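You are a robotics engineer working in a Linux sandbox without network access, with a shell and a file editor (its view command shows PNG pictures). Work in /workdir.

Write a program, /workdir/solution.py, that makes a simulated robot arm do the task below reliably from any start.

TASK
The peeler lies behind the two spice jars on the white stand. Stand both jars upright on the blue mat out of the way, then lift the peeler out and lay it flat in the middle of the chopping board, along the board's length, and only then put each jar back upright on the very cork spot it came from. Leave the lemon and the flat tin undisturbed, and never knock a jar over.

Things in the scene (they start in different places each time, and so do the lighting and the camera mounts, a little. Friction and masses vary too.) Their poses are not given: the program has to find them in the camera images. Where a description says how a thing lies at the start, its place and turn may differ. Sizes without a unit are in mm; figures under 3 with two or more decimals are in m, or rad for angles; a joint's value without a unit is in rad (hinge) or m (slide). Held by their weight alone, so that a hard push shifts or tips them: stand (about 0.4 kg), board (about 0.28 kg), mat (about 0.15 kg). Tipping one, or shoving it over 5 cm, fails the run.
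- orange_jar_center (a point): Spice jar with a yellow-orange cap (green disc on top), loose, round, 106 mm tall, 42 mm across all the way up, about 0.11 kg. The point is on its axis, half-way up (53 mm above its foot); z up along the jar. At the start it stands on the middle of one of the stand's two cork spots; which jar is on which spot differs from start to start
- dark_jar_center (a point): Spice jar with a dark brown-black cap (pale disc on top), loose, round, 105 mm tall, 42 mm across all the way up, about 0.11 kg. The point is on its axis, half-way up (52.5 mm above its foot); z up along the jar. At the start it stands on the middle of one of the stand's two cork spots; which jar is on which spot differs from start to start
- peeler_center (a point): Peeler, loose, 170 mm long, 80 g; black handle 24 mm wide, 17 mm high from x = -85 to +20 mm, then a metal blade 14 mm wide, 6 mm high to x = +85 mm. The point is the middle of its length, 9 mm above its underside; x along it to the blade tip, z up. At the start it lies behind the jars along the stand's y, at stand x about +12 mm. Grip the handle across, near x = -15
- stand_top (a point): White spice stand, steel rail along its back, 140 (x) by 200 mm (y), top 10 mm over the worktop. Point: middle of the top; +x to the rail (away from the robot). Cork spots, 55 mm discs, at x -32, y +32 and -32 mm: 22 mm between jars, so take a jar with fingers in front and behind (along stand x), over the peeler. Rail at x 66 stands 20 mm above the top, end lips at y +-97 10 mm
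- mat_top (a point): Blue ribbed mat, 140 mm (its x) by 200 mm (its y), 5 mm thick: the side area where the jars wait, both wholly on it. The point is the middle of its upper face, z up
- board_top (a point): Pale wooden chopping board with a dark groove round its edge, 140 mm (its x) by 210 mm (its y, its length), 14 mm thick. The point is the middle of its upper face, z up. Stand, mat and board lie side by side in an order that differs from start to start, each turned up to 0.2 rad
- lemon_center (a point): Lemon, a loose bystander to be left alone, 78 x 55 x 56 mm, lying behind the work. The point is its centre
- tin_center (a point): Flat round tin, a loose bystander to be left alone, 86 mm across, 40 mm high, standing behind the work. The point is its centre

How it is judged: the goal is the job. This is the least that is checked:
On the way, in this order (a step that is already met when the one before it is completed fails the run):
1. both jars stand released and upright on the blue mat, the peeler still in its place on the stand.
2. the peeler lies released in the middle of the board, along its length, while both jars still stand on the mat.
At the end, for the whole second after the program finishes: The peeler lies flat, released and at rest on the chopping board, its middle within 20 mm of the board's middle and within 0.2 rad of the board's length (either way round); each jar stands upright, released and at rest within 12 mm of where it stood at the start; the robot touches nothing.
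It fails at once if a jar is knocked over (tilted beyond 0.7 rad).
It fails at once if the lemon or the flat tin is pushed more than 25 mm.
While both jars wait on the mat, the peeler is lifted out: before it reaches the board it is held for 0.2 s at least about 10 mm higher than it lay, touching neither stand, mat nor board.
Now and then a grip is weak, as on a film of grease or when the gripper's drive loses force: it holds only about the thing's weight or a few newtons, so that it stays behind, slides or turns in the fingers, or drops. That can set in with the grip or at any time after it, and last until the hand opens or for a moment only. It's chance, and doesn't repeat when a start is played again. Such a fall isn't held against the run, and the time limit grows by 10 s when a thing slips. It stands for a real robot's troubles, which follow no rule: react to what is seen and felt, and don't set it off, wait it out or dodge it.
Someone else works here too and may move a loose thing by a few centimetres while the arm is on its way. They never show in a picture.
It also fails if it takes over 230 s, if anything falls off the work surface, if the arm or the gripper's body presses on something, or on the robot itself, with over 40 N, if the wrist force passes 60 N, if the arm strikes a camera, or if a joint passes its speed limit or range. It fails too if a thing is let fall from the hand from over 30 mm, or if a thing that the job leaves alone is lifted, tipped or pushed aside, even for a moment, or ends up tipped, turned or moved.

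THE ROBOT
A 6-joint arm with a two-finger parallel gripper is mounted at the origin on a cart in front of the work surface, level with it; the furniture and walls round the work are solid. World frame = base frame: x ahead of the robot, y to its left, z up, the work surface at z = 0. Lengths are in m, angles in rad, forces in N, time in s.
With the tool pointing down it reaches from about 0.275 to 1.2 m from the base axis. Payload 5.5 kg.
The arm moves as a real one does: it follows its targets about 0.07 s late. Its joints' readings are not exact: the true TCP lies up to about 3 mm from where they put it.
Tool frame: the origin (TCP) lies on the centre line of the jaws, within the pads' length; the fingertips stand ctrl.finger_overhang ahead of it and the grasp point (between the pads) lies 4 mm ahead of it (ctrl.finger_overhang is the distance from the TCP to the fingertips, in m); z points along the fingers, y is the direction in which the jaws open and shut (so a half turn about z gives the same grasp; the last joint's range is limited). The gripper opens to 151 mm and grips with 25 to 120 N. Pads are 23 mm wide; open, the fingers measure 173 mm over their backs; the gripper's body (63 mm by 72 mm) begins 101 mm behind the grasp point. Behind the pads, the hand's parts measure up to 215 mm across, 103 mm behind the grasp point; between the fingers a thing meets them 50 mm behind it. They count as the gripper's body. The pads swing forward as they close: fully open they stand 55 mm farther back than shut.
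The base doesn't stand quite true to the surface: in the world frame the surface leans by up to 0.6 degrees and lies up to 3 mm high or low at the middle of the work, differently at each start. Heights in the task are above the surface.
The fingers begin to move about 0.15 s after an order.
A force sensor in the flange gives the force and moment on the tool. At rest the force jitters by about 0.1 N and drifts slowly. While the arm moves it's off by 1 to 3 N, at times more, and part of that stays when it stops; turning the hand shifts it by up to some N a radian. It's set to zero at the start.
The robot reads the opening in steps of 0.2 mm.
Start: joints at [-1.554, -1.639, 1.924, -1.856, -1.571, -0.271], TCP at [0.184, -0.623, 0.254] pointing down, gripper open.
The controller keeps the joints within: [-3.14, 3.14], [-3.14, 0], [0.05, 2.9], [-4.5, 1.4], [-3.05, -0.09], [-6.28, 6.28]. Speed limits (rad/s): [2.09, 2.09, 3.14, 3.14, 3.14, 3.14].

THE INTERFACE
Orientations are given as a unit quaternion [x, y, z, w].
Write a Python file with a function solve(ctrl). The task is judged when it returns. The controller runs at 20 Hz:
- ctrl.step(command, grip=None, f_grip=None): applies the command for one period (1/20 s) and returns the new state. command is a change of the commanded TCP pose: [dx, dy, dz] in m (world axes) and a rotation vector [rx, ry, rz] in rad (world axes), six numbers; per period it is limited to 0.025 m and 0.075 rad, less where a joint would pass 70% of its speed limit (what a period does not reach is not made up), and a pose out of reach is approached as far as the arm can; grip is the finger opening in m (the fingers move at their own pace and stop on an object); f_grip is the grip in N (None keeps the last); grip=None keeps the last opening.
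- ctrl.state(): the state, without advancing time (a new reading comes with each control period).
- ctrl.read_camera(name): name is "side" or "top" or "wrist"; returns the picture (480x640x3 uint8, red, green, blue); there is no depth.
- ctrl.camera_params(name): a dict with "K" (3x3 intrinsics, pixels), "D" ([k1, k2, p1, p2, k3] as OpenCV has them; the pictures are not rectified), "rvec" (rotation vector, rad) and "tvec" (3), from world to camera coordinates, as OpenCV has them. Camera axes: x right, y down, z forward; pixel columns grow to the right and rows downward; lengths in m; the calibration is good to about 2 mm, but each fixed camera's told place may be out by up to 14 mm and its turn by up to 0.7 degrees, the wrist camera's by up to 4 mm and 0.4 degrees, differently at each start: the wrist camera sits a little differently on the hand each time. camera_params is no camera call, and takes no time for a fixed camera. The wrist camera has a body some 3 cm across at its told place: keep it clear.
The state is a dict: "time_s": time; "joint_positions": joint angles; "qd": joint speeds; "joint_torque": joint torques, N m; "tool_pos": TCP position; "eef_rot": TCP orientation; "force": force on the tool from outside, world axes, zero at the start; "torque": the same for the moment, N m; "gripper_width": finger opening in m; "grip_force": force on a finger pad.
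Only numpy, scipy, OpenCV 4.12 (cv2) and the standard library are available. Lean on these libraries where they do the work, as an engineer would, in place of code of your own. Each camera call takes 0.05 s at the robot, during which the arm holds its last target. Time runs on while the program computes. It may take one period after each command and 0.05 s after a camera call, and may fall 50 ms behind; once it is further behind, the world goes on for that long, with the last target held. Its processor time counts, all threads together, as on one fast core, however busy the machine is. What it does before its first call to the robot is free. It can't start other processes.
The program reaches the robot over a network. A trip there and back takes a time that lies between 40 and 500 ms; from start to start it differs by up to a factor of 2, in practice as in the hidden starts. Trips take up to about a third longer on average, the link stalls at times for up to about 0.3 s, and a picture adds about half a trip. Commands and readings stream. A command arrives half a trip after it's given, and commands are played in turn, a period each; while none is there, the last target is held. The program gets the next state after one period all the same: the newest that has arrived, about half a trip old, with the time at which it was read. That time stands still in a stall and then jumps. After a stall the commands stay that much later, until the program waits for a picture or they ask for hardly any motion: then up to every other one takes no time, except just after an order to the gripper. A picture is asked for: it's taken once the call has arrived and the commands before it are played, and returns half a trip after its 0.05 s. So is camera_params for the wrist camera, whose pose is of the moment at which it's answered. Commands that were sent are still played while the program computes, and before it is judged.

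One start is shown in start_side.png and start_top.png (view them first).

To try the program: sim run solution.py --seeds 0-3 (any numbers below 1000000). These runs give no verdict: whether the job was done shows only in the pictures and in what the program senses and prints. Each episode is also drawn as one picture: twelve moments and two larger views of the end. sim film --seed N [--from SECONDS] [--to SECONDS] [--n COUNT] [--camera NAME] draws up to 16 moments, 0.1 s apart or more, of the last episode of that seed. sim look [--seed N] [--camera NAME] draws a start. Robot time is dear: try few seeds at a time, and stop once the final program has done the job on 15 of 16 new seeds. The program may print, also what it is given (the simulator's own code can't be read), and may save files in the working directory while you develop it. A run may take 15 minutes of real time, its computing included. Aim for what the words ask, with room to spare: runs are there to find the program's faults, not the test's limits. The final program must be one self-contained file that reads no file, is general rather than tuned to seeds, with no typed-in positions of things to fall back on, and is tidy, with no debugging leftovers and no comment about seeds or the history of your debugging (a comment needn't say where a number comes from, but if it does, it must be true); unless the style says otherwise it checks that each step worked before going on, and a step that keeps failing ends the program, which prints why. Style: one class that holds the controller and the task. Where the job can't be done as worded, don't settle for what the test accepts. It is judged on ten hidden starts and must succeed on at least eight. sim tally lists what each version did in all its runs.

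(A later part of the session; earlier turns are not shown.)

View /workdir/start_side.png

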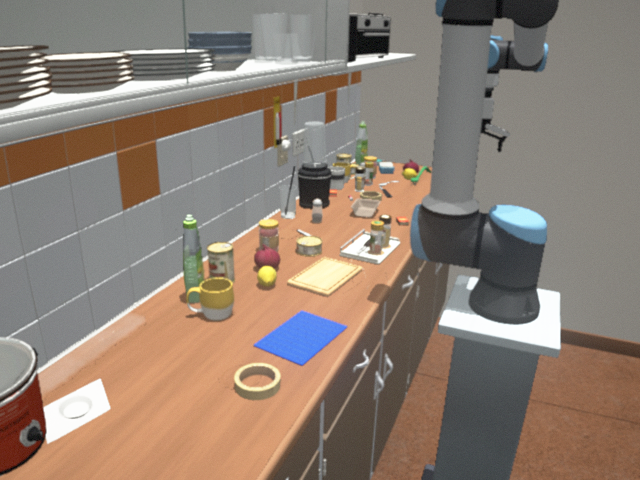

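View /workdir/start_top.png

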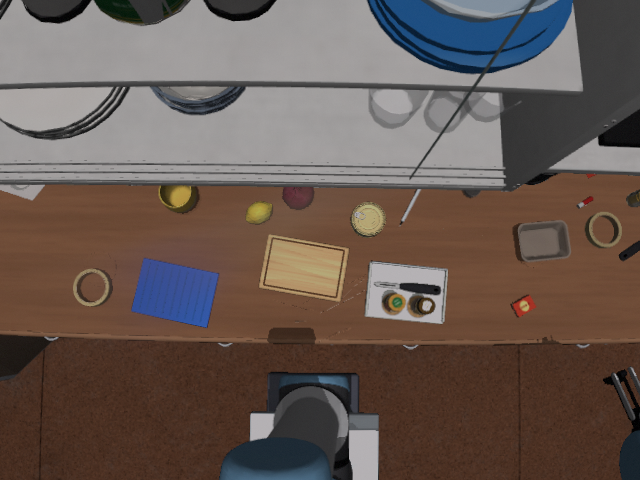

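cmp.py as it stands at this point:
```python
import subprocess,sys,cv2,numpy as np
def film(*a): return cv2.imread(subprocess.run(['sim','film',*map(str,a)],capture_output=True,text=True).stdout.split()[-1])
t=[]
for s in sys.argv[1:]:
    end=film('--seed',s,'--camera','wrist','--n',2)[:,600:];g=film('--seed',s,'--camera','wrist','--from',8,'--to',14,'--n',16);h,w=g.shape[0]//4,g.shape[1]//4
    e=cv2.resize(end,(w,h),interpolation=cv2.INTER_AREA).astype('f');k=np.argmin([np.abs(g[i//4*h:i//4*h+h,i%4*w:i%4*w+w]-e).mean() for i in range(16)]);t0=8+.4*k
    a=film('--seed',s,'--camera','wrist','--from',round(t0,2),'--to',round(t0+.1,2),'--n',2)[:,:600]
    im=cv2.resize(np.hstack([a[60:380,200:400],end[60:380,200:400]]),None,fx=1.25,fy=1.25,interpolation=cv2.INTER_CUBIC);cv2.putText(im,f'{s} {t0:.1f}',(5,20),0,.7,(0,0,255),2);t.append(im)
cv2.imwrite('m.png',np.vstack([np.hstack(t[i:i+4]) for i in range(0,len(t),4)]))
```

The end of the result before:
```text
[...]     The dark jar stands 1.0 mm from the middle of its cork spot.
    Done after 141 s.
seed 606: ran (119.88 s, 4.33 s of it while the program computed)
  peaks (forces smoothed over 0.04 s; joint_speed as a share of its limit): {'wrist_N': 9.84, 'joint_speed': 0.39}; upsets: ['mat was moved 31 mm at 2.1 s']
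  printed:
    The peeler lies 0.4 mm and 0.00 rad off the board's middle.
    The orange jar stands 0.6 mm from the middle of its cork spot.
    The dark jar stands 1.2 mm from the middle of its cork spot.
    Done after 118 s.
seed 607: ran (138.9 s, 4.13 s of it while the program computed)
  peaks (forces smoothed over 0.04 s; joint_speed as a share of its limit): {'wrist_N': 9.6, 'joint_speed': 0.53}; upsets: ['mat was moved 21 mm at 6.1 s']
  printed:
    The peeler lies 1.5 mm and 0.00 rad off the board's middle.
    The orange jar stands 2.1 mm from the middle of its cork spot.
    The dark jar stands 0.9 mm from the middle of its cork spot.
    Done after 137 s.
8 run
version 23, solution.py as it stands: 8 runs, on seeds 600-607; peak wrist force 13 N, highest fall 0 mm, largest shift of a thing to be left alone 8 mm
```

```bash
cd /workdir; python3 cmp.py $(seq 600 607); cp m.png m2.png; for s in $(seq 600 607); do sim film --seed $s --camera top --n 2; done | awk '{print $2}' > parts.txt; cat > df.py <<'E'
import cv2,numpy as np
t=[]
for f in open('parts.txt').read().split():
    im=cv2.imread(f);a,b=im[165:315,90:560],im[165:315,690:1160];d=cv2.absdiff(a,b);d=cv2.resize(np.clip(d*3.+a*.25,0,255).astype('u1'),None,fx=1.8,fy=1.8);cv2.putText(d,f[-7:-4],(5,250),0,.7,(0,0,255),2);t.append(d)
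cv2.imwrite('m.png',np.vstack([np.hstack(t[i:i+2]) for i in range(0,len(t),2)]))
E
python3 df.py
```

View /workdir/m2.png

View /workdir/m.png

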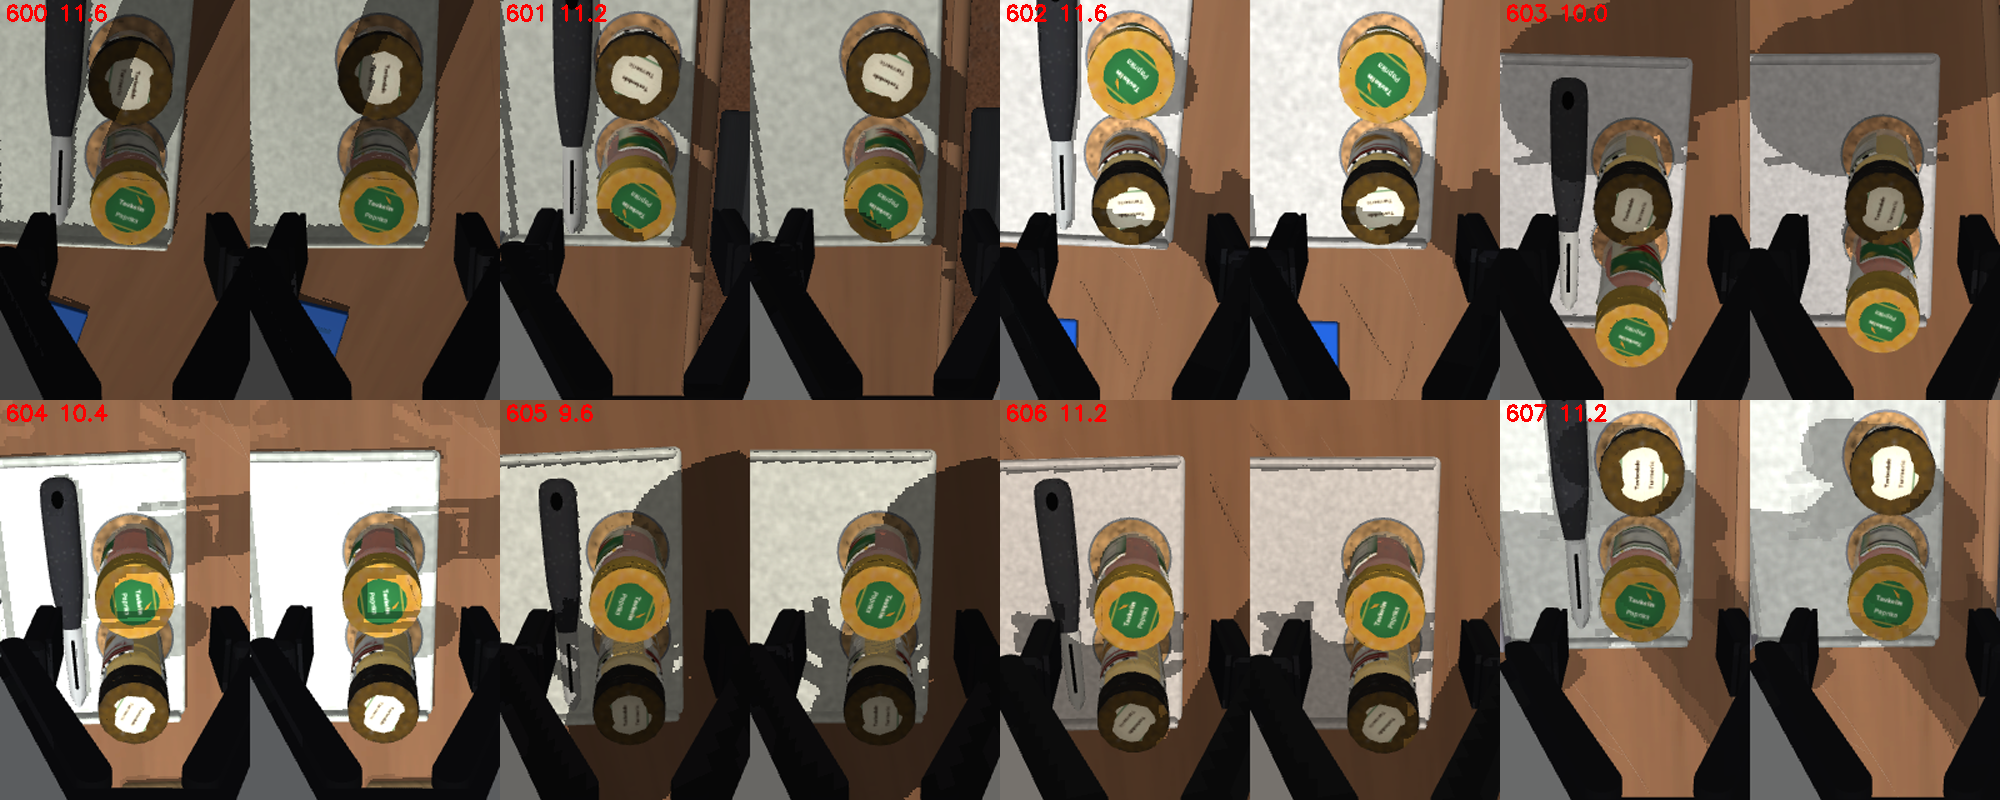

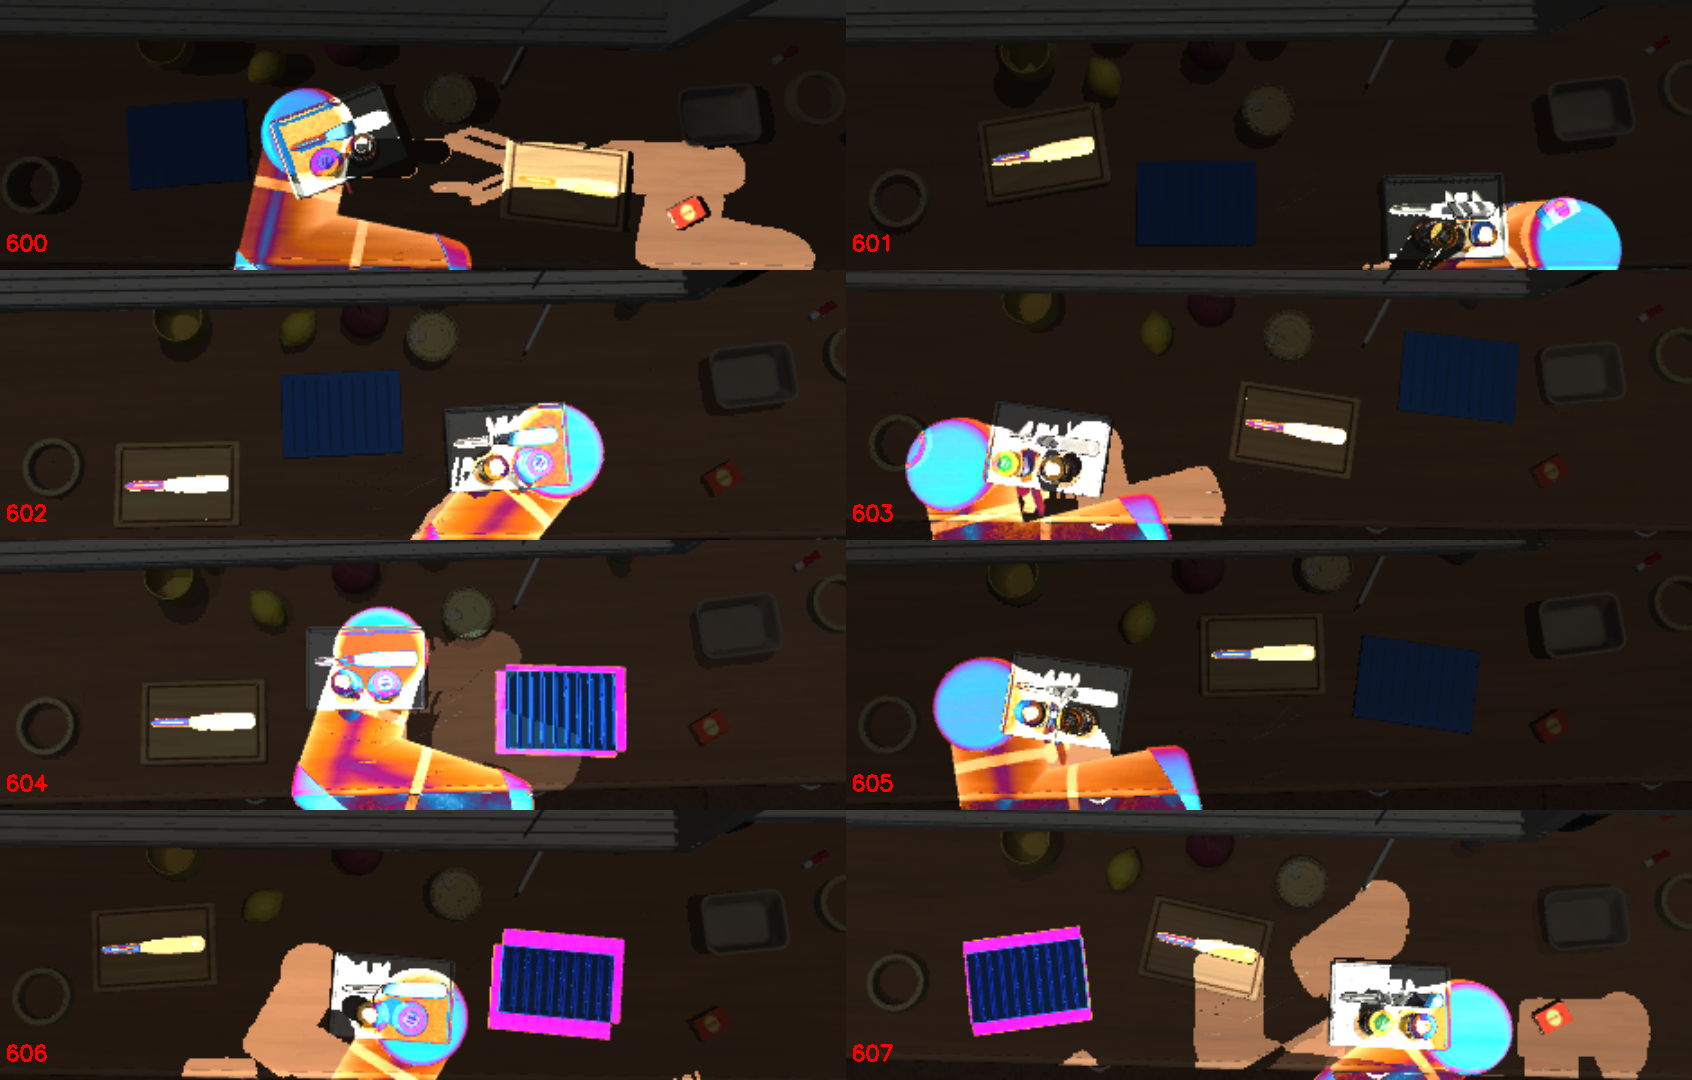

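```bash
cd /workdir && cat solution.py
```

```bash
cd /workdir && cat devtail.py show.py cmp.py df.py; rm -f d/r_*; cat solution.py devtail.py > dev.py; sim run dev.py --seeds 603; grep -nE "refit|see_jar" d/r_*.txt | cut -c1-260
```

```text
"""Park two spice jars on the mat, lay the peeler on the board, and put the jars back.

The top camera finds stand, mat and board roughly. Everything finer is measured with the wrist
camera, by fitting known outlines to colour edges, and is measured again just before it is used.
Things are carried low, jars with the jaws along the way, so that a jar which slips stays upright
between the pads. Lengths are in m, angles in rad.
"""
from collections import deque, namedtuple

import cv2
import numpy as np
from scipy.optimize import least_squares
from scipy.spatial import KDTree
from scipy.spatial.transform import Rotation

# A picture with its camera: R turns camera axes into world axes, origin is the camera's place.
View = namedtuple("View", "image K D R origin")
# An outline in a thing's own frame. Its normals point to where `shade` (a function of the
# picture) is higher; `walls` is how far a side face reaches down below each point.
Shape = namedtuple("Shape", "shade points normals walls")
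# A found outline: `score` is the share of it that was seen, `support` the number of edge points
# that pin it down in its least certain direction.
Pose = namedtuple("Pose", "pos yaw score support", defaults=(0.0, 0.0))

# The things
HALF_SIZE = {"mat": (0.070, 0.100), "stand": (0.070, 0.100), "board": (0.070, 0.105)}
THICKNESS = {"mat": 0.005, "stand": 0.010, "board": 0.014}
CORKS = np.array([(-0.032, -0.032), (-0.032, 0.032)])
RAIL_X, RAIL_HEIGHT = 0.063, 0.020      # inner face; height over the stand's top
LIP_Y, LIP_HEIGHT = 0.094, 0.010
JAR_HEIGHT = {"orange": 0.106, "dark": 0.105}
JAR_RADIUS = 0.021
OTHER_JAR = {"orange": "dark", "dark": "orange"}
PEELER_HALF_SIZE, PEELER_HEIGHT = (0.085, 0.012), 0.017
PEELER_STAND_X = 0.012
PEELER_GRIP_X = -0.015
PEELER_LEEWAY = 0.007                   # doubt about how low it hangs in the hand
HANDLE_EDGE_HEIGHT = 0.010              # where the rounded handle is widest
HELD_HANDLE_BIAS = 0.002                # between the fingers its outline fits this much too high

# The hand. At heading 0 it points down, its jaws open along x and its camera is on the -y side.
POINTING_DOWN = Rotation.from_matrix([[0, -1, 0], [-1, 0, 0], [0, 0, -1]])
FINGER_LINK = 0.0793                    # radius of the arc on which the pads swing
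FINGERTIP_BIAS = 0.0011                 # the tips' outline fits this much behind their true place
GRIP_FORCE = 25.0
SURVEY_OPENING, JAR_OPENING = 0.090, 0.066
JAR_GRIP_HEIGHT = 0.072                 # TCP over the foot: above the centre of mass
JAR_ROOM = 0.095                        # this far from a jar the hand may take any heading

# The kitchen. The wall cabinet hangs over the back of the work, about level with the wrist.
WORK_CENTRE, WORK_REACH = (0.51, 0.0), (0.16, 0.55)     # where the bases are searched for
BEHIND_X = (0.47, 0.70)                 # where bystanders are searched for
BYSTANDER_ROOM = 0.045                  # from the middle of a carried thing
LANE_X = (0.365, 0.505)                 # for detours; clear of the worktop's edge
WRIST_HEIGHT = 0.38                     # over the TCP
WRIST_LIMIT = ((0.06, 0.09, 0.12), (0.65, 0.56, 0.50))  # TCP's z, and the wrist's largest x there
JAR_ROW_X = 0.49                        # jars wait as near this as the mat allows

# Motion; heights are over the worktop
PERIOD = 0.05
FREE_SPEED, NEAR_SPEED, CREEP_SPEED, TURN_SPEED = 0.30, 0.10, 0.04, 1.25
JAR_SPEED, PEELER_SPEED, CARRY_ACCELERATION = 0.075, 0.09, 0.09
SURVEY_HEIGHT, HOVER_HEIGHT = 0.19, 0.165
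JAR_CARRY_HEIGHT, PEELER_CARRY_HEIGHT, OVER_JARS_HEIGHT = 0.026, 0.036, 0.130
CONTACT_FORCE = 2.5                     # N
CONTACT_STIFFNESS = 13000.0             # N/m, with a thing in the hand
JAR_DRAG, PEELER_DRAG = 0.11, 0.22      # N m at the flange
ATTEMPTS = 5


# ---------------------------------------------------------------- shades and outlines

def smooth(image):
    return cv2.GaussianBlur(image.astype(np.float32), (0, 0), 0.8)


def log_colours(image):
    """Logarithms of red, green and blue: their differences hardly change in a shadow."""
    return cv2.split(cv2.log(smooth(image) + 6))


def not_orange(image):
    red, green, blue = log_colours(image)
    return np.minimum(blue - red, 0.3) + 0.5 * np.minimum(green - red, 0.3)


def not_brown(image):
    """Half brightness and half colour, as glare washes the colour out of dark things."""
    red, _, blue = log_colours(image)
    return 0.5 * (blue + np.minimum(blue - red, 0.2))


def blueness(image):
    red, _, blue = log_colours(image)
    return np.clip(blue - red, 0.25, 0.75)


def whiteness(image):
    red, _, blue = log_colours(image)
    return -np.abs(blue - red)


def paleness(image):
    """High on pale wood, with the groove filled in so that it cannot pass for the edge."""
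    red, green, blue = log_colours(image)
    return cv2.morphologyEx(2 * np.minimum(green - red, green - blue), cv2.MORPH_CLOSE, np.ones((9, 9)))


def darkness(image):
    return -0.5 * np.maximum.reduce(log_colours(image))


def linear_darkness(image):
    return -smooth(image.max(axis=2)) / 100


def greenness(image):
    red, green, blue = log_colours(image)
    return green - (red + blue) / 2


def edges(corners, z=0.0, wall=0.0, spacing=0.005):
    """Rows (x, y, z, normal x, normal y, wall) along a polyline, normals to its left."""
    rows = []
    for a, b in zip(np.array(corners[:-1]), np.array(corners[1:])):
        length = np.linalg.norm(b - a)
        count = max(2, round(length / spacing))
        dx, dy = (b - a) / length
        rows += [(*(a + (b - a) * (i + 0.5) / count), z, -dy, dx, wall) for i in range(count)]
    return np.array(rows)


def circle(radius, outward):
    """Rows as from edges() round a circle."""
    angles = np.linspace(0, 2 * np.pi, 40, endpoint=False)
    radial, zero = np.c_[np.cos(angles), np.sin(angles)], np.zeros_like(angles)
    return np.c_[radius * radial, zero, radial if outward else -radial, zero]


def slab(name, inset):
    """Rows as from edges() round the mat or the board, whose colour ends `inset` inside its size."""
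    corners = np.array([(1, 1), (-1, 1), (-1, -1), (1, -1), (1, 1)])
    return edges(corners * np.subtract(HALF_SIZE[name], inset), wall=THICKNESS[name])


def shape(shade, *parts):
    rows = np.vstack(parts)
    return Shape(shade, rows[:, :3], rows[:, 3:5], rows[:, 5])


BASES = {
    "mat": shape(blueness, slab("mat", 0.0008)),
    "stand": shape(whiteness,
                   edges([(-0.070, 0.1), (-0.070, -0.1)], 0.0, 0.010),
                   edges([(-0.070, -0.1), (0.070, -0.1)], 0.009, 0.019),
                   edges([(0.069, -0.1), (0.069, 0.1)], 0.019, 0.029),
                   edges([(0.070, 0.1), (-0.070, 0.1)], 0.009, 0.019)),
    "board": shape(paleness, slab("board", 0.0011)),
}
CAPS = {
    "orange": shape(not_orange, circle(0.0201, outward=True), circle(0.0123, outward=False)),
    "dark": shape(not_brown, circle(0.0193, outward=True), circle(0.0122, outward=False)),
}
DISC = np.vstack([circle(radius, True)[:, :3] for radius in (0.004, 0.008)])
HANDLE = shape(darkness, edges([(0.020, -0.008), (0.020, 0.008), (-0.015, 0.0115), (-0.080, 0.012),
                                (-0.085, 0.006), (-0.085, -0.006), (-0.080, -0.012),
                                (-0.015, -0.0115), (0.020, -0.008)], spacing=0.003))
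HANDLE_AXIS = np.linspace((-0.060, 0), (0.010, 0), 15)


def fingertips(opening):
    """The inner and the camera-side edge of both fingertips, in the tool frame."""
    y = opening / 2
    return shape(linear_darkness,
                 edges([(-0.009, y), (0.0115, y), (0.0115, y + 0.009)], spacing=0.001),
                 edges([(0.0115, -y - 0.009), (0.0115, -y), (-0.009, -y)], spacing=0.001))


# ---------------------------------------------------------------- finding an outline in a picture

def project(view, points):
    local = (np.reshape(points, (-1, 3)) - view.origin) @ view.R
    return cv2.projectPoints(local, np.zeros(3), np.zeros(3), view.K, view.D)[0].reshape(-1, 2)


def shade_at(view, shade, points):
    """The median of a shade where the world points show in the picture."""
    pixels = project(view, points)[None].astype(np.float32)
    return np.median(cv2.remap(shade(view.image), pixels, None, cv2.INTER_LINEAR))


def placed(view, outline, pos, yaw):
    """World points and normals of an outline; a side face that shows moves it to its foot."""
    turn = Rotation.from_euler("z", yaw).as_matrix()
    points = outline.points @ turn.T + pos
    normals = outline.normals @ turn[:, :2].T
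    points[:, 2] -= outline.walls * (np.sum(normals * (view.origin - points), axis=1) < 0)
    return points, normals


def search(view, shade, outline, centre, reach, yaws, cell, taken=()):
    """Best match of the outline within `reach` of `centre`, on the level plane through it."""
    margin = int(np.linalg.norm(outline.points[:, :2], axis=1).max() * 1.1 / cell) + 2
    steps = (np.broadcast_to(reach, 2) / cell).astype(int)
    corner = centre - np.r_[(steps + margin) * cell, 0]
    to_camera = view.R.T @ np.c_[[cell, 0, 0], [0, cell, 0], corner - view.origin]
    size = tuple(int(n) for n in 2 * (steps + margin) + 1)
    maps = cv2.initUndistortRectifyMap(view.K, view.D, np.linalg.inv(to_camera), np.eye(3), size,
                                       cv2.CV_32FC1)
    plan = cv2.remap(shade, *maps, cv2.INTER_LINEAR, borderValue=np.nan)
    plan = cv2.GaussianBlur(plan, (5, 5), 1.0)
    slope = np.nan_to_num(cv2.merge([cv2.Sobel(plan, -1, 1, 0), cv2.Sobel(plan, -1, 0, 1)]))
    slope /= np.linalg.norm(slope, axis=2, keepdims=True) + 0.4
    x, y = np.meshgrid(*[c + cell * np.arange(-n, n + 1) for c, n in zip(centre, steps)])
    free = np.ones(x.shape, bool)
    for place, radius in taken:
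        free &= np.hypot(x - place[0], y - place[1]) > radius
    best = Pose(centre, 0.0, -1.0)
    for yaw in yaws:
        points, normals = placed(view, outline, centre, yaw)
        rays = points - view.origin
        flat = view.origin + rays * (centre[2] - view.origin[2]) / rays[:, 2:]
        cells = np.clip(np.round((flat - centre)[:, :2] / cell).astype(int) + margin, 0, 2 * margin)
        template = np.zeros((2 * margin + 1, 2 * margin + 1, 2), np.float32)
        np.add.at(template, (cells[:, 1], cells[:, 0]), normals[:, :2] / len(points))
        scores = cv2.matchTemplate(slope, template, cv2.TM_CCORR) * free
        at = np.unravel_index(scores.argmax(), scores.shape)
        if scores[at] > best.score:
            best = Pose(np.array([x[at], y[at], centre[2]]), yaw, scores[at])
    return best


def refine(view, shade, outline, start, free):
    """Fits the coordinates named in `free` (x, y, z, t for the turn) to the edges near by."""
    free = ["xyzt".index(name) for name in free]
    values = np.r_[start.pos, start.yaw]
    for span in (7, 4, 3):
        points, normals = placed(view, outline, values[:3], values[3])
        pixels = project(view, points)
        along = project(view, points + 1e-3 * np.cross(normals, [0, 0, 1])) - pixels
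        across = along[:, ::-1] * (1, -1) / np.linalg.norm(along, axis=1, keepdims=True)
        across *= np.sign(np.sum(across * (project(view, points + 1e-3 * normals) - pixels), 1))[:, None]
        offsets = np.arange(-span - 1, span + 1.1, 0.25)
        probes = (pixels[:, None] + offsets[:, None] * across[:, None]).astype(np.float32)
        profiles = cv2.remap(shade, probes, None, cv2.INTER_LINEAR, borderValue=np.nan)
        rises = np.nan_to_num(profiles[:, 8:] - profiles[:, :-8])
        shifts = offsets[4:-4][rises.argmax(axis=1)]
        seen = (rises.max(axis=1) > 0.08) & (np.abs(shifts) < span)
        if seen.sum() < 10:
            return start._replace(score=0.0)
        found = pixels + shifts[:, None] * across
        before = values[free]

        def misfit(change):
            values[free] = before + change
            moved = project(view, placed(view, outline, values[:3], values[3])[0])
            return np.sum((moved - found) * across, axis=1)[seen]

        fit = least_squares(misfit, 0 * before, loss="cauchy", f_scale=0.8, x_scale=0.01, max_nfev=8)
        errors = misfit(fit.x)
    fitting = normals[seen][np.abs(errors) < 2.0, :2]
    return Pose(values[:3], values[3], len(fitting) / len(points), np.linalg.eigvalsh(fitting.T @ fitting)[0])


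def find(view, outline, centre, reach, yaws=(0.0,), free="xy", cell=0.002, taken=()):
    shade = outline.shade(view.image)
    rough = search(view, shade, outline, np.asarray(centre, float), reach, yaws, cell, taken)
    return refine(view, shade, outline, rough, free)


def best_of(poses):
    return max(poses, key=lambda pose: pose.score, default=None)


# ---------------------------------------------------------------- plane geometry

def turned(xy, yaw):
    cos, sin = np.cos(yaw), np.sin(yaw)
    return np.asarray(xy) @ np.array([[cos, sin], [-sin, cos]])


def gap(a, b):
    """Horizontal distance."""
    return np.linalg.norm(np.asarray(a)[..., :2] - np.asarray(b)[..., :2], axis=-1)


def wrapped(angle):
    return (angle + np.pi) % (2 * np.pi) - np.pi


def jaws_along(direction):
    """The heading, within a quarter turn of -45 degrees, that opens the jaws along `direction`."""
    return (np.arctan2(direction[1], direction[0]) + 0.75 * np.pi) % np.pi - 0.75 * np.pi


def jaws_across(direction):
    return jaws_along((-direction[1], direction[0]))


class PeelerJob:
    """The controller, what is known of the scene, and the steps of the task."""

    def __init__(self, ctrl):
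        self.ctrl = ctrl
        self.state = ctrl.state()
        self.recent = deque([self.state], maxlen=5)
        self.rest = self.state              # the state at the last picture
        self.pos = np.array(self.state["tool_pos"])             # commanded pose
        self.rot = Rotation.from_quat(self.state["eef_rot"])
        self.heading = (self.rot * POINTING_DOWN.inv()).as_rotvec()[2]
        wrist = self.camera("wrist", None)
        self.mount = wrist._replace(R=self.rot.inv().as_matrix() @ wrist.R,
                                    origin=self.rot.inv().apply(wrist.origin - self.pos))
        self.bases = {}                     # name: Pose of the middle of its top
        self.jars = {}                      # name: place of its foot
        self.homes = {}                     # name: its cork spot, in the stand's frame
        self.spins = dict.fromkeys(CAPS, 0.0)   # name: how far it has been turned about its axis
        self.peeler = None                  # Pose of the middle of its underside
        self.bystanders = None              # KDTree of the places that other things take up
        self.hold = np.zeros(3)             # held thing's underside from the TCP, at heading 0

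    # ------------------------------------------------------------ the task

    def run(self):
        self.survey()
        # The jar nearer the mat goes first and farthest, so that no jar has to pass the other.
        side = np.sign(self.bases["mat"].pos[1] - self.bases["stand"].pos[1])
< truncated lines 328-636 >
...d too near the worktop's edge to be passed in front: go over them.
            lane, height = min(start[0], goal[0], JAR_ROW_X, *others), OVER_JARS_HEIGHT
        lengthwise = np.pi * round(heading / np.pi)
        return [((lane, start[1]), PEELER_CARRY_HEIGHT, lengthwise),
                ((lane, goal[1]), height, lengthwise), final]

    def peeler_sits_in_hand(self, view, leeway):
        """Whether it is gripped as before; a handle that has slid or tipped shows at another height."""
        expected = self.held_place() + (0, 0, HANDLE_EDGE_HEIGHT)
        handle = find(view, HANDLE, expected, 0.02, [self.heading + np.pi / 2], "xyz", cell=0.001)
        sunk = expected[2] + HELD_HANDLE_BIAS - handle.pos[2]
        steady = handle.score > 0.4 and abs(sunk) < leeway
        if steady:
            self.note_hold(np.r_[handle.pos[:2], self.held_place()[2]])
        elif handle.score > 0.3:
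            self.hold[2] -= np.clip(sunk, 0, PEELER_HEIGHT)
        return steady and self.grip_is_firm(2 * PEELER_HALF_SIZE[1])

    def set_peeler_down(self):
        """Lowers a slipping peeler, if it is still between the pads, on to what lies below it."""
        if self.state["gripper_width"] > PEELER_HALF_SIZE[1]:
            ends = self.held_place()[:2] + turned([(0, -0.075), (0, 0.075)], self.heading)
            below = max(self.relief(np.linspace(*ends, 20), PEELER_HALF_SIZE[1]).max(),
                        self.relief(self.pos, 0.035))
            self.lower_onto(self.table(self.pos) + below, doubt=PEELER_LEEWAY)

    # ------------------------------------------------------------ seeing

    def camera(self, name, image):
        params = self.ctrl.camera_params(name)
        to_world = Rotation.from_rotvec(np.ravel(params["rvec"])).inv()
        return View(image, np.array(params["K"]), np.array(params["D"]), to_world.as_matrix(),
                    -to_world.apply(np.ravel(params["tvec"])))

    def look(self):
        """A wrist picture taken at rest."""
        for _ in range(3):
            self.wait(4)
            image = self.ctrl.read_camera("wrist")
            self.rest = self.state = self.ctrl.state()
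            if self.is_at_target(self.state):
                break
        else:
            self.pos = np.array(self.state["tool_pos"])
        self.recent.extend([self.state] * self.recent.maxlen)
        hand = Rotation.from_quat(self.state["eef_rot"])
        return self.mount._replace(image=image, R=hand.as_matrix() @ self.mount.R,
                                   origin=self.state["tool_pos"] + hand.apply(self.mount.origin))

    def without_lean(self, view):
        """The view as if the hand, with what it holds, stood upright at the same TCP."""
        upright = Rotation.from_euler("z", self.heading) * POINTING_DOWN * self.rot.inv()
        return view._replace(R=upright.as_matrix() @ view.R,
                             origin=self.pos + upright.apply(view.origin - self.pos))

    def mount_error(self, view):
        """How far the fingertips show from where they are, as a list that is empty if unseen."""
        opening = self.state["gripper_width"]
        known = np.array([0, 0, self.tip_reach(opening) - FINGERTIP_BIAS])
        tips = find(self.mount._replace(image=view.image), fingertips(opening), known, 0.008,
                    free="xyzt", cell=0.0005)
        return [tips.pos - known] if tips.score > 0.8 else []

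    def find_bystanders(self, top):
        """Places behind the work, off the bases, whose colour is not the worktop's."""
        x, y = np.meshgrid(np.arange(*BEHIND_X, 0.004), np.arange(-0.6, 0.6, 0.004))
        grid = np.dstack([x, y, np.full_like(x, 0.015)])
        red, green, _ = log_colours(top.image)
        pixels = project(top, grid).reshape(*grid.shape[:2], 2).astype(np.float32)
        hue = cv2.remap(green - red, pixels, None, cv2.INTER_LINEAR)
        open_top = self.relief(grid, 0.012) == 0
        wood = np.median(hue[open_top & (x < np.mean(BEHIND_X))])
        other = (open_top & (np.abs(hue - wood) > 0.15)).astype(np.uint8)
        return grid[cv2.morphologyEx(other, cv2.MORPH_OPEN, np.ones((4, 4))) > 0][:, :2]

    def refit(self, name, view, free="xyt"):
        base = self.bases[name]
        found = find(view, BASES[name], base.pos, 0.07, base.yaw + np.arange(-0.32, 0.33, 0.04), free)
        if found.score > 0.4 and found.support > 12:
            self.bases[name] = found
        elif "z" in free:
            raise RuntimeError(f"the wrist camera does not show the {name}")

    def refit_near_bases(self, view):
        """Follows a base that someone, or a dragging jar, has shifted."""
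        for name, base in self.bases.items():
            if gap(self.pos, base.pos) < 0.15:
                self.refit(name, view)

    def find_cap(self, jar, view, centre, reach, free="xy"):
        """The Pose of this jar's cap, told from the other one by its disc, or None."""
        def plausible(cap):
            green = shade_at(view, greenness, cap.pos + DISC) > 0.14
            return cap.score > 0.5 and green == (jar == "orange")

        caps = [find(view, CAPS[jar], centre, reach, free=free, cell=0.001)]
        if reach > 0.02:
            caps.append(find(view, CAPS[jar], centre, reach, free=free, cell=0.001,
                             taken=[(caps[0].pos, 0.015)]))
        return best_of(filter(plausible, caps))

    def see_jar(self, jar, view, reach, least_score=0.0):
        """Updates where the jar stands; False if it is not seen."""
        up = np.array([0, 0, JAR_HEIGHT[jar]])
        cap = self.find_cap(jar, view, self.jars[jar] + up, reach, free="xyz")
        if cap is None or cap.score < least_score:
            return False
        # A known surface gives the height more finely than the cap's size does.
        level = np.r_[cap.pos[:2], self.ground(cap.pos)] + up
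        if abs(level[2] - cap.pos[2]) < 0.007:
            cap = self.find_cap(jar, view, level, 0.006) or cap
        self.jars[jar] = cap.pos - up
        return True

    def see_peeler(self, view, reach, swing):
        """Updates where the peeler lies, either way round; False if it is not seen."""
        up = np.array([0, 0, HANDLE_EDGE_HEIGHT])
        yaws = self.peeler.yaw + np.arange(-swing, swing, 0.08)

        def plausible(handle):
            inside = handle.pos + np.c_[turned(HANDLE_AXIS, handle.yaw), np.zeros(len(HANDLE_AXIS))]
            return (handle.score > 0.65 and 0 < handle.pos[2] - self.table(handle.pos) < 0.045
                    and shade_at(view, whiteness, inside) > -0.45)

        # Turned end for end about its handle, the peeler's middle lies 65 mm farther off.
        handles = [find(view, HANDLE, self.peeler.pos + up, reach + extra, yaws + flip, "xyzt")
                   for flip, extra in ((0, 0), (np.pi, 0.065))]
        handle = best_of(filter(plausible, handles))
        if handle is None:
            return False
        # Unless it rests across an edge, the known surface gives the height more finely.
        level = np.r_[handle.pos[:2], self.ground(handle.pos)] + up
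        if handle.pos[2] - level[2] < 0.007:
            handle = find(view, HANDLE, level, 0.01, [handle.yaw], "xyt")
        self.peeler = handle._replace(pos=handle.pos - up)
        return True

    # ------------------------------------------------------------ the lie of the land

    def spot(self, base, local):
        pose = self.bases[base]
        return pose.pos + np.r_[turned(local, pose.yaw), 0]

    def table(self, place):
        """The worktop's z, interpolated between the three bases."""
        levels = sorted((base.pos[1], base.pos[2] - THICKNESS[name]) for name, base in self.bases.items())
        return np.interp(place[1], *zip(*levels))

    def over(self, place, height):
        return np.r_[place[0], place[1], self.table(place) + height]

    def relief(self, points, margin, with_peeler=False):
        """Height over the worktop of the highest low thing within `margin` of each point."""
        points = np.asarray(points)[..., :2]

        def local(pose):
            return np.moveaxis(turned(points - pose.pos[:2], -pose.yaw), -1, 0)

        def inside(pose, half_size):
            x, y = np.abs(local(pose))
            return (x < half_size[0] + margin) & (y < half_size[1] + margin)

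        layers = [inside(base, HALF_SIZE[name]) * THICKNESS[name] for name, base in self.bases.items()]
        stand = self.bases["stand"]
        x, y = local(stand)
        rim = np.maximum((x > RAIL_X - margin) * RAIL_HEIGHT, (np.abs(y) > LIP_Y - margin) * LIP_HEIGHT)
        layers.append(inside(stand, HALF_SIZE["stand"]) * (THICKNESS["stand"] + rim))
        if with_peeler:
            top = self.peeler.pos[2] - self.table(self.peeler.pos) + PEELER_HEIGHT
            layers.append(inside(self.peeler, PEELER_HALF_SIZE) * top)
        return np.max(layers, axis=0)

    def ground(self, place, margin=0.0):
        """The z at which a thing would rest here."""
        return self.table(place) + self.relief(place, margin)

    # ------------------------------------------------------------ the hand

    def tip_reach(self, opening):
        """How far the fingertips stand ahead of the TCP at this opening."""
        return self.ctrl.finger_overhang - FINGER_LINK + np.sqrt(FINGER_LINK ** 2 - opening ** 2 / 4)

    def note_hold(self, place):
        offset = place - self.pos
        self.hold = np.r_[turned(offset[:2], -self.heading), offset[2]]

    def held_place(self):
        return self.pos + np.r_[turned(self.hold[:2], self.heading), self.hold[2]]

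    def grip_is_firm(self, width):
        return abs(self.state["gripper_width"] - width) < 0.006 and self.state["grip_force"] > GRIP_FORCE / 2

    def close_hand(self, width):
        """Closes gently on a thing of this width; False if no firm grip comes of it."""
        for opening in np.arange(width + 0.006, width - 0.005, -0.0015):
            self.step(grip=opening)
        self.step(grip=width - 0.018)
        firm = self.wait_until(lambda: self.grip_is_firm(width), 1.5)
        self.wait(2)
        return firm

    def open_hand(self, opening):
        self.step(grip=opening)
        if not self.wait_until(lambda: self.state["gripper_width"] > opening - 0.004, 4.0):
            raise RuntimeError("the hand does not open")

    def lower_onto(self, level, doubt=0.004):
        """Lowers the held thing to `doubt` above the level, then feels its way down."""
        free_force = self.rest["force"][2]

        def press():
            return self.state["force"][2] - free_force

        def touches():
            return press() > CONTACT_FORCE

        def arrived():
            return touches() or abs(self.state["tool_pos"][2] - self.pos[2]) < 0.0002

        contact = level - self.hold[2]
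        if self.pos[2] > contact + doubt:
            self.move(np.r_[self.pos[:2], contact + doubt], speed=CREEP_SPEED)
        self.wait_until(arrived, 1.5)
        while not touches() and self.pos[2] > contact - min(doubt + 0.002, 0.008):
            self.step(self.pos - (0, 0, 0.001))
            self.wait_until(arrived, 1.5)
        # Eases off, so that the thing does not spring from the pads as they open.
        self.wait(2)
        self.step(self.pos + (0, 0, max(0.0, press() - CONTACT_FORCE) / CONTACT_STIFFNESS))

    # ------------------------------------------------------------ the arm

    def step(self, pos=None, heading=None, grip=None):
        """One period. High up and far out, the hand leans to keep the wrist off the cabinet."""
        command = np.zeros(6)
        if pos is not None:
            self.heading = self.heading if heading is None else heading
            lean = np.arcsin(max(0.0, pos[0] - np.interp(pos[2], *WRIST_LIMIT)) / WRIST_HEIGHT)
            rot = Rotation.from_euler("zy", (self.heading, -lean)) * POINTING_DOWN
            command = np.r_[pos - self.pos, (rot * self.rot.inv()).as_rotvec()]
            self.pos, self.rot = pos, rot
        self.state = self.ctrl.step(command, grip, GRIP_FORCE)
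        if self.state["time_s"] > self.recent[-1]["time_s"]:
            self.recent.append(self.state)

    def wait(self, periods):
        for _ in range(periods):
            self.step()

    def wait_until(self, condition, seconds):
        for _ in range(round(seconds / PERIOD)):
            if condition():
                return True
            self.step()
        return condition()

    def move(self, pos, heading=None, speed=FREE_SPEED, ramp=0.35, grip=None, alarm=None):
        """A straight move that starts and stops smoothly; False if `alarm` cut it short."""
        start, way = self.pos, np.asarray(pos) - self.pos
        first, turn = self.heading, 0.0 if heading is None else heading - self.heading
        periods = max(np.linalg.norm(way) / speed, abs(turn) / TURN_SPEED) / PERIOD
        window = np.hanning(round(ramp / PERIOD) + 2)[1:-1] if periods > 0.1 else [1.0]
        pace = np.convolve(np.ones(int(periods) + 1), window)
        for share in np.cumsum(pace) / pace.sum():
            self.step(start + share * way, first + share * turn, grip)
            if alarm is not None and alarm():
                return False
        return True

    def carry(self, point, height, heading, speed, drag):
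        """Turns on the spot, then takes the held thing to `point` at this height.

        Stops and returns False if the grip changes or the thing drags on something.
        """
        def moment():
            return np.median([state["torque"][:2] for state in self.recent], axis=0)

        def grip_changed():
            return (abs(self.state["gripper_width"] - self.rest["gripper_width"]) > 0.002
                    or self.state["grip_force"] < GRIP_FORCE / 2)

        def alarm():
            return grip_changed() or np.linalg.norm(moment() - free_moment) > drag

        height -= self.hold[2]
        if not self.move(self.over(self.pos, height), heading, NEAR_SPEED, alarm=grip_changed):
            return False
        # Turning shifts the sensor's zero, so the free moment is read once the hand stands still.
        self.wait_until(lambda: all(self.is_at_target(state) for state in self.recent), 1.5)
        free_moment = moment()
        end = self.over(point - turned(self.hold[:2], heading), height)
        return self.move(end, speed=speed, ramp=speed / CARRY_ACCELERATION, alarm=alarm)

    def is_at_target(self, state):
        return (np.linalg.norm(state["tool_pos"] - self.pos) < 0.001
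                and (Rotation.from_quat(state["eef_rot"]) * self.rot.inv()).magnitude() < 0.03)

    def rise(self):
        """Straight up until the fingertips clear the jars."""
        hover = self.over(self.pos, HOVER_HEIGHT)
        if self.pos[2] < hover[2] - 0.003:
            self.move(hover, speed=1.5 * NEAR_SPEED)


def solve(ctrl):
    try:
        PeelerJob(ctrl).run()
    except RuntimeError as reason:
        print(f"Stopped: {reason}.")
```

```text

# ---- dev wrapper
import pickle,time as _t
np.set_printoptions(precision=4,suppress=True)
class Dev(PeelerJob):
    def __init__(s,c):
        s.L=[];s.V=[];s.E=[];s.tag='';super().__init__(c)
    def ev(s,*a): s.E.append(f"{s.state['time_s']:6.1f} "+' '.join(str(x) for x in a))
    def step(s,*a,**k):
        super().step(*a,**k);s.L.append((s.tag,s.pos.copy(),s.heading,s.state))
    def look(s):
        v=super().look();s.V.append((s.tag,v._asdict()|dict(image=cv2.imencode('.png',v.image,[16,1])[1] if 0 else v.image),s.state));return v
def _wrap(n):
    f=getattr(PeelerJob,n)
    def g(s,*a,**k):
        old=s.tag
        if n not in('find_cap','refit','mount_error'): s.tag=n
        r=f(s,*a,**k);s.tag=old
        extra={'refit':lambda:s.bases[a[0]],'see_peeler':lambda:s.peeler,'see_jar':lambda:s.jars[a[0]],'lower_onto':lambda:('below expected mm',round((a[0]-s.hold[2]-s.pos[2])*1e3,1),'F',round(s.state['force'][2]-s.rest['force'][2],1)),
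           'close_hand':lambda:(s.state['gripper_width'],s.state['grip_force']),'peeler_sits_in_hand':lambda:s.hold,'measure_slide':lambda:s.hold,'find_cap':lambda:None if r is None else (r.pos-a[2]),'carry':lambda:(s.pos,round(s.heading,2))}.get(n,lambda:'')()
        if n=='carry' and r: return r
        s.ev(f'v{len(s.V)-1}',n,[x for x in a if isinstance(x,str)],'' if isinstance(r,View) else r,extra);return r
    setattr(Dev,n,g)
for _n in 'survey bring_jar bring_peeler refit mount_error find_cap see_jar see_peeler lower_onto close_hand carry carry_jar carry_peeler plan_jar_route jar_sits_in_hand peeler_sits_in_hand measure_slide set_jar_down_near_by grip_jar grip_peeler'.split(): _wrap(_n)
_find=find
def find(view,outline,centre,*a,**k):
    r=_find(view,outline,centre,*a,**k)
    if outline is HANDLE and a[2]=='xyz': JOB[0].ev('handle in hand',r.pos-centre,round(r.score,2))
    return r
JOB=[]
def solve(ctrl):
    j=Dev(ctrl);JOB.append(j)
    try: j.run()
    except RuntimeError as e: print('Stopped',e)
    finally:
        name=f"d/r_{abs(hash(j.bases['mat'].pos.tobytes()))%100000:05d}"
        open(name+'.txt','w').write('\n'.join(j.E).replace('np.float64','').replace('array',''));pickle.dump((j.V,j.L),open(name+'.pkl','wb'))
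        print(name,'order',sorted(j.bases,key=lambda n:j.bases[n].pos[1]),'alarms',sum(' carry [' in e for e in j.E),'looks',len(j.V))
        print('jar err mm',[round(1e3*float(gap(j.jars[k],j.spot('stand',j.homes[k]))),1) for k in j.jars],'peeler',round(1e3*float(gap(j.peeler.pos,j.bases['board'].pos)),1),round(float(np.cos(j.peeler.yaw-j.bases['board'].yaw)),3))
import pickle,sys,numpy as np,cv2
ims=[]
for a in sys.argv[1:]:
    n,idx=a.split(':');V,L=pickle.load(open(f'd/r_{n}.pkl','rb'))
    for i in idx.split(','):
        im=V[int(i)][1]['image'][...,::-1].copy();cv2.putText(im,f'{n} v{i} {V[int(i)][2]["time_s"]:.1f}',(5,20),0,.7,(255,255,255),2);ims.append(im)
while len(ims)%4: ims.append(0*ims[0])
cv2.imwrite('m2.png',cv2.resize(np.vstack([np.hstack(ims[i:i+4]) for i in range(0,len(ims),4)]),None,fx=.75,fy=.75,interpolation=cv2.INTER_AREA))
import subprocess,sys,cv2,numpy as np
def film(*a): return cv2.imread(subprocess.run(['sim','film',*map(str,a)],capture_output=True,text=True).stdout.split()[-1])
t=[]
for s in sys.argv[1:]:
    end=film('--seed',s,'--camera','wrist','--n',2)[:,600:];g=film('--seed',s,'--camera','wrist','--from',8,'--to',14,'--n',16);h,w=g.shape[0]//4,g.shape[1]//4
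    e=cv2.resize(end,(w,h),interpolation=cv2.INTER_AREA).astype('f');k=np.argmin([np.abs(g[i//4*h:i//4*h+h,i%4*w:i%4*w+w]-e).mean() for i in range(16)]);t0=8+.4*k
    a=film('--seed',s,'--camera','wrist','--from',round(t0,2),'--to',round(t0+.1,2),'--n',2)[:,:600]
    im=cv2.resize(np.hstack([a[60:380,200:400],end[60:380,200:400]]),None,fx=1.25,fy=1.25,interpolation=cv2.INTER_CUBIC);cv2.putText(im,f'{s} {t0:.1f}',(5,20),0,.7,(0,0,255),2);t.append(im)
cv2.imwrite('m.png',np.vstack([np.hstack(t[i:i+4]) for i in range(0,len(t),4)]))
import cv2,numpy as np
t=[]
for f in open('parts.txt').read().split():
    im=cv2.imread(f);a,b=im[165:315,90:560],im[165:315,690:1160];d=cv2.absdiff(a,b);d=cv2.resize(np.clip(d*3.+a*.25,0,255).astype('u1'),None,fx=1.8,fy=1.8);cv2.putText(d,f[-7:-4],(5,250),0,.7,(0,0,255),2);t.append(d)
cv2.imwrite('m.png',np.vstack([np.hstack(t[i:i+2]) for i in range(0,len(t),2)]))
seed 603: ran (158.17 s, 4.86 s of it while the program computed)
  peaks (forces smoothed over 0.04 s; joint_speed as a share of its limit): {'wrist_N': 11.36, 'joint_speed': 0.39}
  printed:
    The peeler lies 0.8 mm and 0.00 rad off the board's middle.
    The orange jar stands 2.0 mm from the middle of its cork spot.
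    The dark jar stands 0.6 mm from the middle of its cork spot.
    Done after 156 s.
    d/r_29473 order ['mat', 'board', 'stand'] alarms 1 looks 42
    jar err mm [2.0, 0.6] peeler 2.5 -0.005
seed 603 drawn, picture: /workdir/pics/film_91_603.png
1 run
4:   7.6 v2 refit ['mat'] None Pose(pos=([ 0.5779, -0.379 , -0.0015]), yaw=(-0.1043311008256315), score=0.9338235294117647, support=(47.99999999999998))
5:   7.6 v2 refit ['board'] None Pose(pos=([ 0.4815, -0.097 ,  0.0091]), yaw=(-0.1417827466899489), score=0.8142857142857143, support=(34.00000000000009))
6:   7.6 v2 refit ['stand'] None Pose(pos=([0.4424, 0.3192, 0.0092]), yaw=(-0.12372203257808165), score=0.7794117647058824, support=(36.000000000000014))
10:   7.6 v2 see_jar ['orange'] True [0.4153 0.3639 0.0092]
13:   7.6 v2 see_jar ['dark'] True [0.4079 0.2899 0.0089]
15:   9.5 v3 refit ['stand'] None Pose(pos=([0.4426, 0.3194, 0.0092]), yaw=(-0.1258028393435852), score=0.7867647058823529, support=(38.000000000000014))
17:   9.5 v3 see_jar ['orange'] False [0.4153 0.3639 0.0092]
20:   9.5 v3 see_jar ['dark'] True [0.408  0.2903 0.0089]
23:  11.5 v4 see_jar ['dark'] True [0.4084 0.2909 0.0089]
26:  13.5 v5 refit ['stand'] None Pose(pos=([0.4427, 0.3198, 0.0092]), yaw=(-0.12486362673454307), score=0.6764705882352942, support=(29.99999999999999))
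30:  17.8 v6 refit ['stand'] None Pose(pos=([0.444 , 0.3197, 0.0092]), yaw=(-0.12724948507603967), score=0.6838235294117647, support=(27.000000000000004))
34:  19.9 v7 refit ['stand'] None Pose(pos=([0.4442, 0.3195, 0.0092]), yaw=(-0.12641035770376277), score=0.5955882352941176, support=(14.999999999999988))
41:  33.0 v9 refit ['mat'] None Pose(pos=([ 0.5791, -0.3789, -0.0015]), yaw=(-0.10596109938322093), score=0.7205882352941176, support=(44.9999999999999))
46:  38.7 v10 refit ['mat'] None Pose(pos=([ 0.5789, -0.3787, -0.0015]), yaw=(-0.10835658871810265), score=0.8088235294117647, support=(43.99999999999994))
49:  38.7 v10 see_jar ['dark'] True [ 0.542  -0.4314 -0.0015]
51:  42.4 v11 refit ['stand'] None Pose(pos=([0.4434, 0.3198, 0.0092]), yaw=(-0.12604974789899934), score=0.875, support=(52.00000000000007))
54:  42.4 v11 see_jar ['orange'] True [0.4157 0.3637 0.0092]
57:  44.4 v12 see_jar ['orange'] True [0.4161 0.3637 0.0092]
60:  46.3 v13 refit ['stand'] None Pose(pos=([0.4437, 0.3198, 0.0092]), yaw=(-0.12696838763881185), score=0.8014705882352942, support=(44.00000000000004))
64:  50.2 v14 refit ['stand'] None Pose(pos=([0.444 , 0.3198, 0.0092]), yaw=(-0.1264689572366191), score=0.7573529411764706, support=(38.99999999999998))
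68:  52.4 v15 refit ['stand'] None Pose(pos=([0.4442, 0.3201, 0.0092]), yaw=(-0.12516011594344378), score=0.6323529411764706, support=(21.000000000000004))
72:  57.4 v16 refit ['board'] None Pose(pos=([ 0.4815, -0.097 ,  0.0091]), yaw=(-0.1417827466899489), score=0.8142857142857143, support=(34.00000000000009))
77:  63.5 v17 refit ['mat'] None Pose(pos=([ 0.5784, -0.378 , -0.0015]), yaw=(-0.10493673697670718), score=0.6323529411764706, support=(20.99999999999997))
81:  65.1 v18 refit ['mat'] None Pose(pos=([ 0.5785, -0.3782, -0.0015]), yaw=(-0.1060022967710354), score=0.6102941176470589, support=(23.00000000000004))
86:  70.5 v19 refit ['mat'] None Pose(pos=([ 0.5783, -0.378 , -0.0015]), yaw=(-0.10519758123689066), score=0.8529411764705882, support=(39.00000000000003))
89:  70.5 v19 see_jar ['dark'] True [ 0.5413 -0.4302 -0.0015]
92:  70.5 v19 see_jar ['orange'] True [ 0.5535 -0.321  -0.0012]
94:  73.8 v20 refit ['stand'] None Pose(pos=([0.4428, 0.3194, 0.0092]), yaw=(-0.12442462016154926), score=0.7867647058823529, support=(51.99999999999999))
99:  79.6 v22 refit ['stand'] None Pose(pos=([0.4435, 0.3197, 0.0092]), yaw=(-0.12416930105328478), score=0.47794117647058826, support=(28.999999999999993))
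102:  86.0 v23 refit ['board'] None Pose(pos=([ 0.4821, -0.097 ,  0.0091]), yaw=(-0.1413958690352135), score=0.5428571428571428, support=(28.000000000000004))
107:  92.4 v24 refit ['board'] None Pose(pos=([ 0.4818, -0.0968,  0.0091]), yaw=(-0.14260824004927505), score=0.7857142857142857, support=(51.00000000000001))
110:  94.4 v25 refit ['mat'] None Pose(pos=([ 0.5784, -0.3781, -0.0015]), yaw=(-0.10626745247948907), score=0.8823529411764706, support=(42.99999999999986))
113:  94.4 v25 see_jar ['dark'] True [ 0.5414 -0.4302 -0.0015]
116:  94.4 v25 see_jar ['orange'] True [ 0.5536 -0.321  -0.0012]
119:  96.5 v26 see_jar ['orange'] True [ 0.5539 -0.3213 -0.0012]
122:  98.5 v27 refit ['mat'] None Pose(pos=([ 0.5786, -0.3783, -0.0015]), yaw=(-0.10625419083499203), score=0.6102941176470589, support=(24.0))
126: 103.2 v28 refit ['board'] None Pose(pos=([ 0.4818, -0.0968,  0.0091]), yaw=(-0.14260824004927505), score=0.7857142857142857, support=(51.00000000000001))
130: 105.9 v29 refit ['board'] None Pose(pos=([ 0.4818, -0.0968,  0.0091]), yaw=(-0.14260824004927505), score=0.7857142857142857, support=(51.00000000000001))
134: 114.0 v30 refit ['stand'] None Pose(pos=([0.4438, 0.3205, 0.0092]), yaw=(-0.12589310244765223), score=0.5441176470588235, support=(16.99999999999999))
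138: 117.8 v31 refit ['stand'] None Pose(pos=([0.4438, 0.3199, 0.0092]), yaw=(-0.126074287891696), score=0.75, support=(39.00000000000003))
142: 119.7 v32 refit ['stand'] None Pose(pos=([0.4438, 0.3199, 0.0092]), yaw=(-0.12619540831035797), score=0.75, support=(36.99999999999999))
147: 124.0 v33 refit ['stand'] None Pose(pos=([0.4435, 0.3199, 0.0092]), yaw=(-0.12658975807525255), score=0.8235294117647058, support=(49.00000000000005))
150: 124.0 v33 see_jar ['orange'] True [0.4165 0.3561 0.0092]
152: 127.7 v34 refit ['mat'] None Pose(pos=([ 0.579 , -0.3786, -0.0015]), yaw=(-0.10739813728437131), score=0.8014705882352942, support=(43.00000000000012))
155: 127.7 v34 see_jar ['dark'] True [ 0.5421 -0.4311 -0.0015]
158: 129.7 v35 see_jar ['dark'] True [ 0.5424 -0.4316 -0.0015]
161: 131.6 v36 refit ['mat'] None Pose(pos=([ 0.5792, -0.3787, -0.0015]), yaw=(-0.10507866302253505), score=0.7058823529411765, support=(43.999999999999986))
165: 137.4 v37 refit ['board'] None Pose(pos=([ 0.4831, -0.0951,  0.0091]), yaw=(-0.1457139419356479), score=0.5857142857142857, support=(31.000000000000057))
169: 145.6 v38 refit ['stand'] None Pose(pos=([0.444 , 0.3206, 0.0092]), yaw=(-0.12543013772413752), score=0.6029411764705882, support=(23.0))
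173: 148.4 v39 refit ['stand'] None Pose(pos=([0.4439, 0.3196, 0.0092]), yaw=(-0.12731867514303746), score=0.6838235294117647, support=(33.0))
177: 152.1 v40 refit ['stand'] None Pose(pos=([0.4427, 0.3197, 0.0092]), yaw=(-0.12519433720690676), score=0.6323529411764706, support=(29.999999999999964))
182: 156.4 v41 refit ['stand'] None Pose(pos=([0.4425, 0.3196, 0.0092]), yaw=(-0.12559258554475727), score=0.7720588235294118, support=(37.00000000000003))
185: 156.4 v41 see_jar ['orange'] True [0.4164 0.3565 0.0092]
188: 156.4 v41 see_jar ['dark'] True [0.4073 0.2916 0.0089]
```

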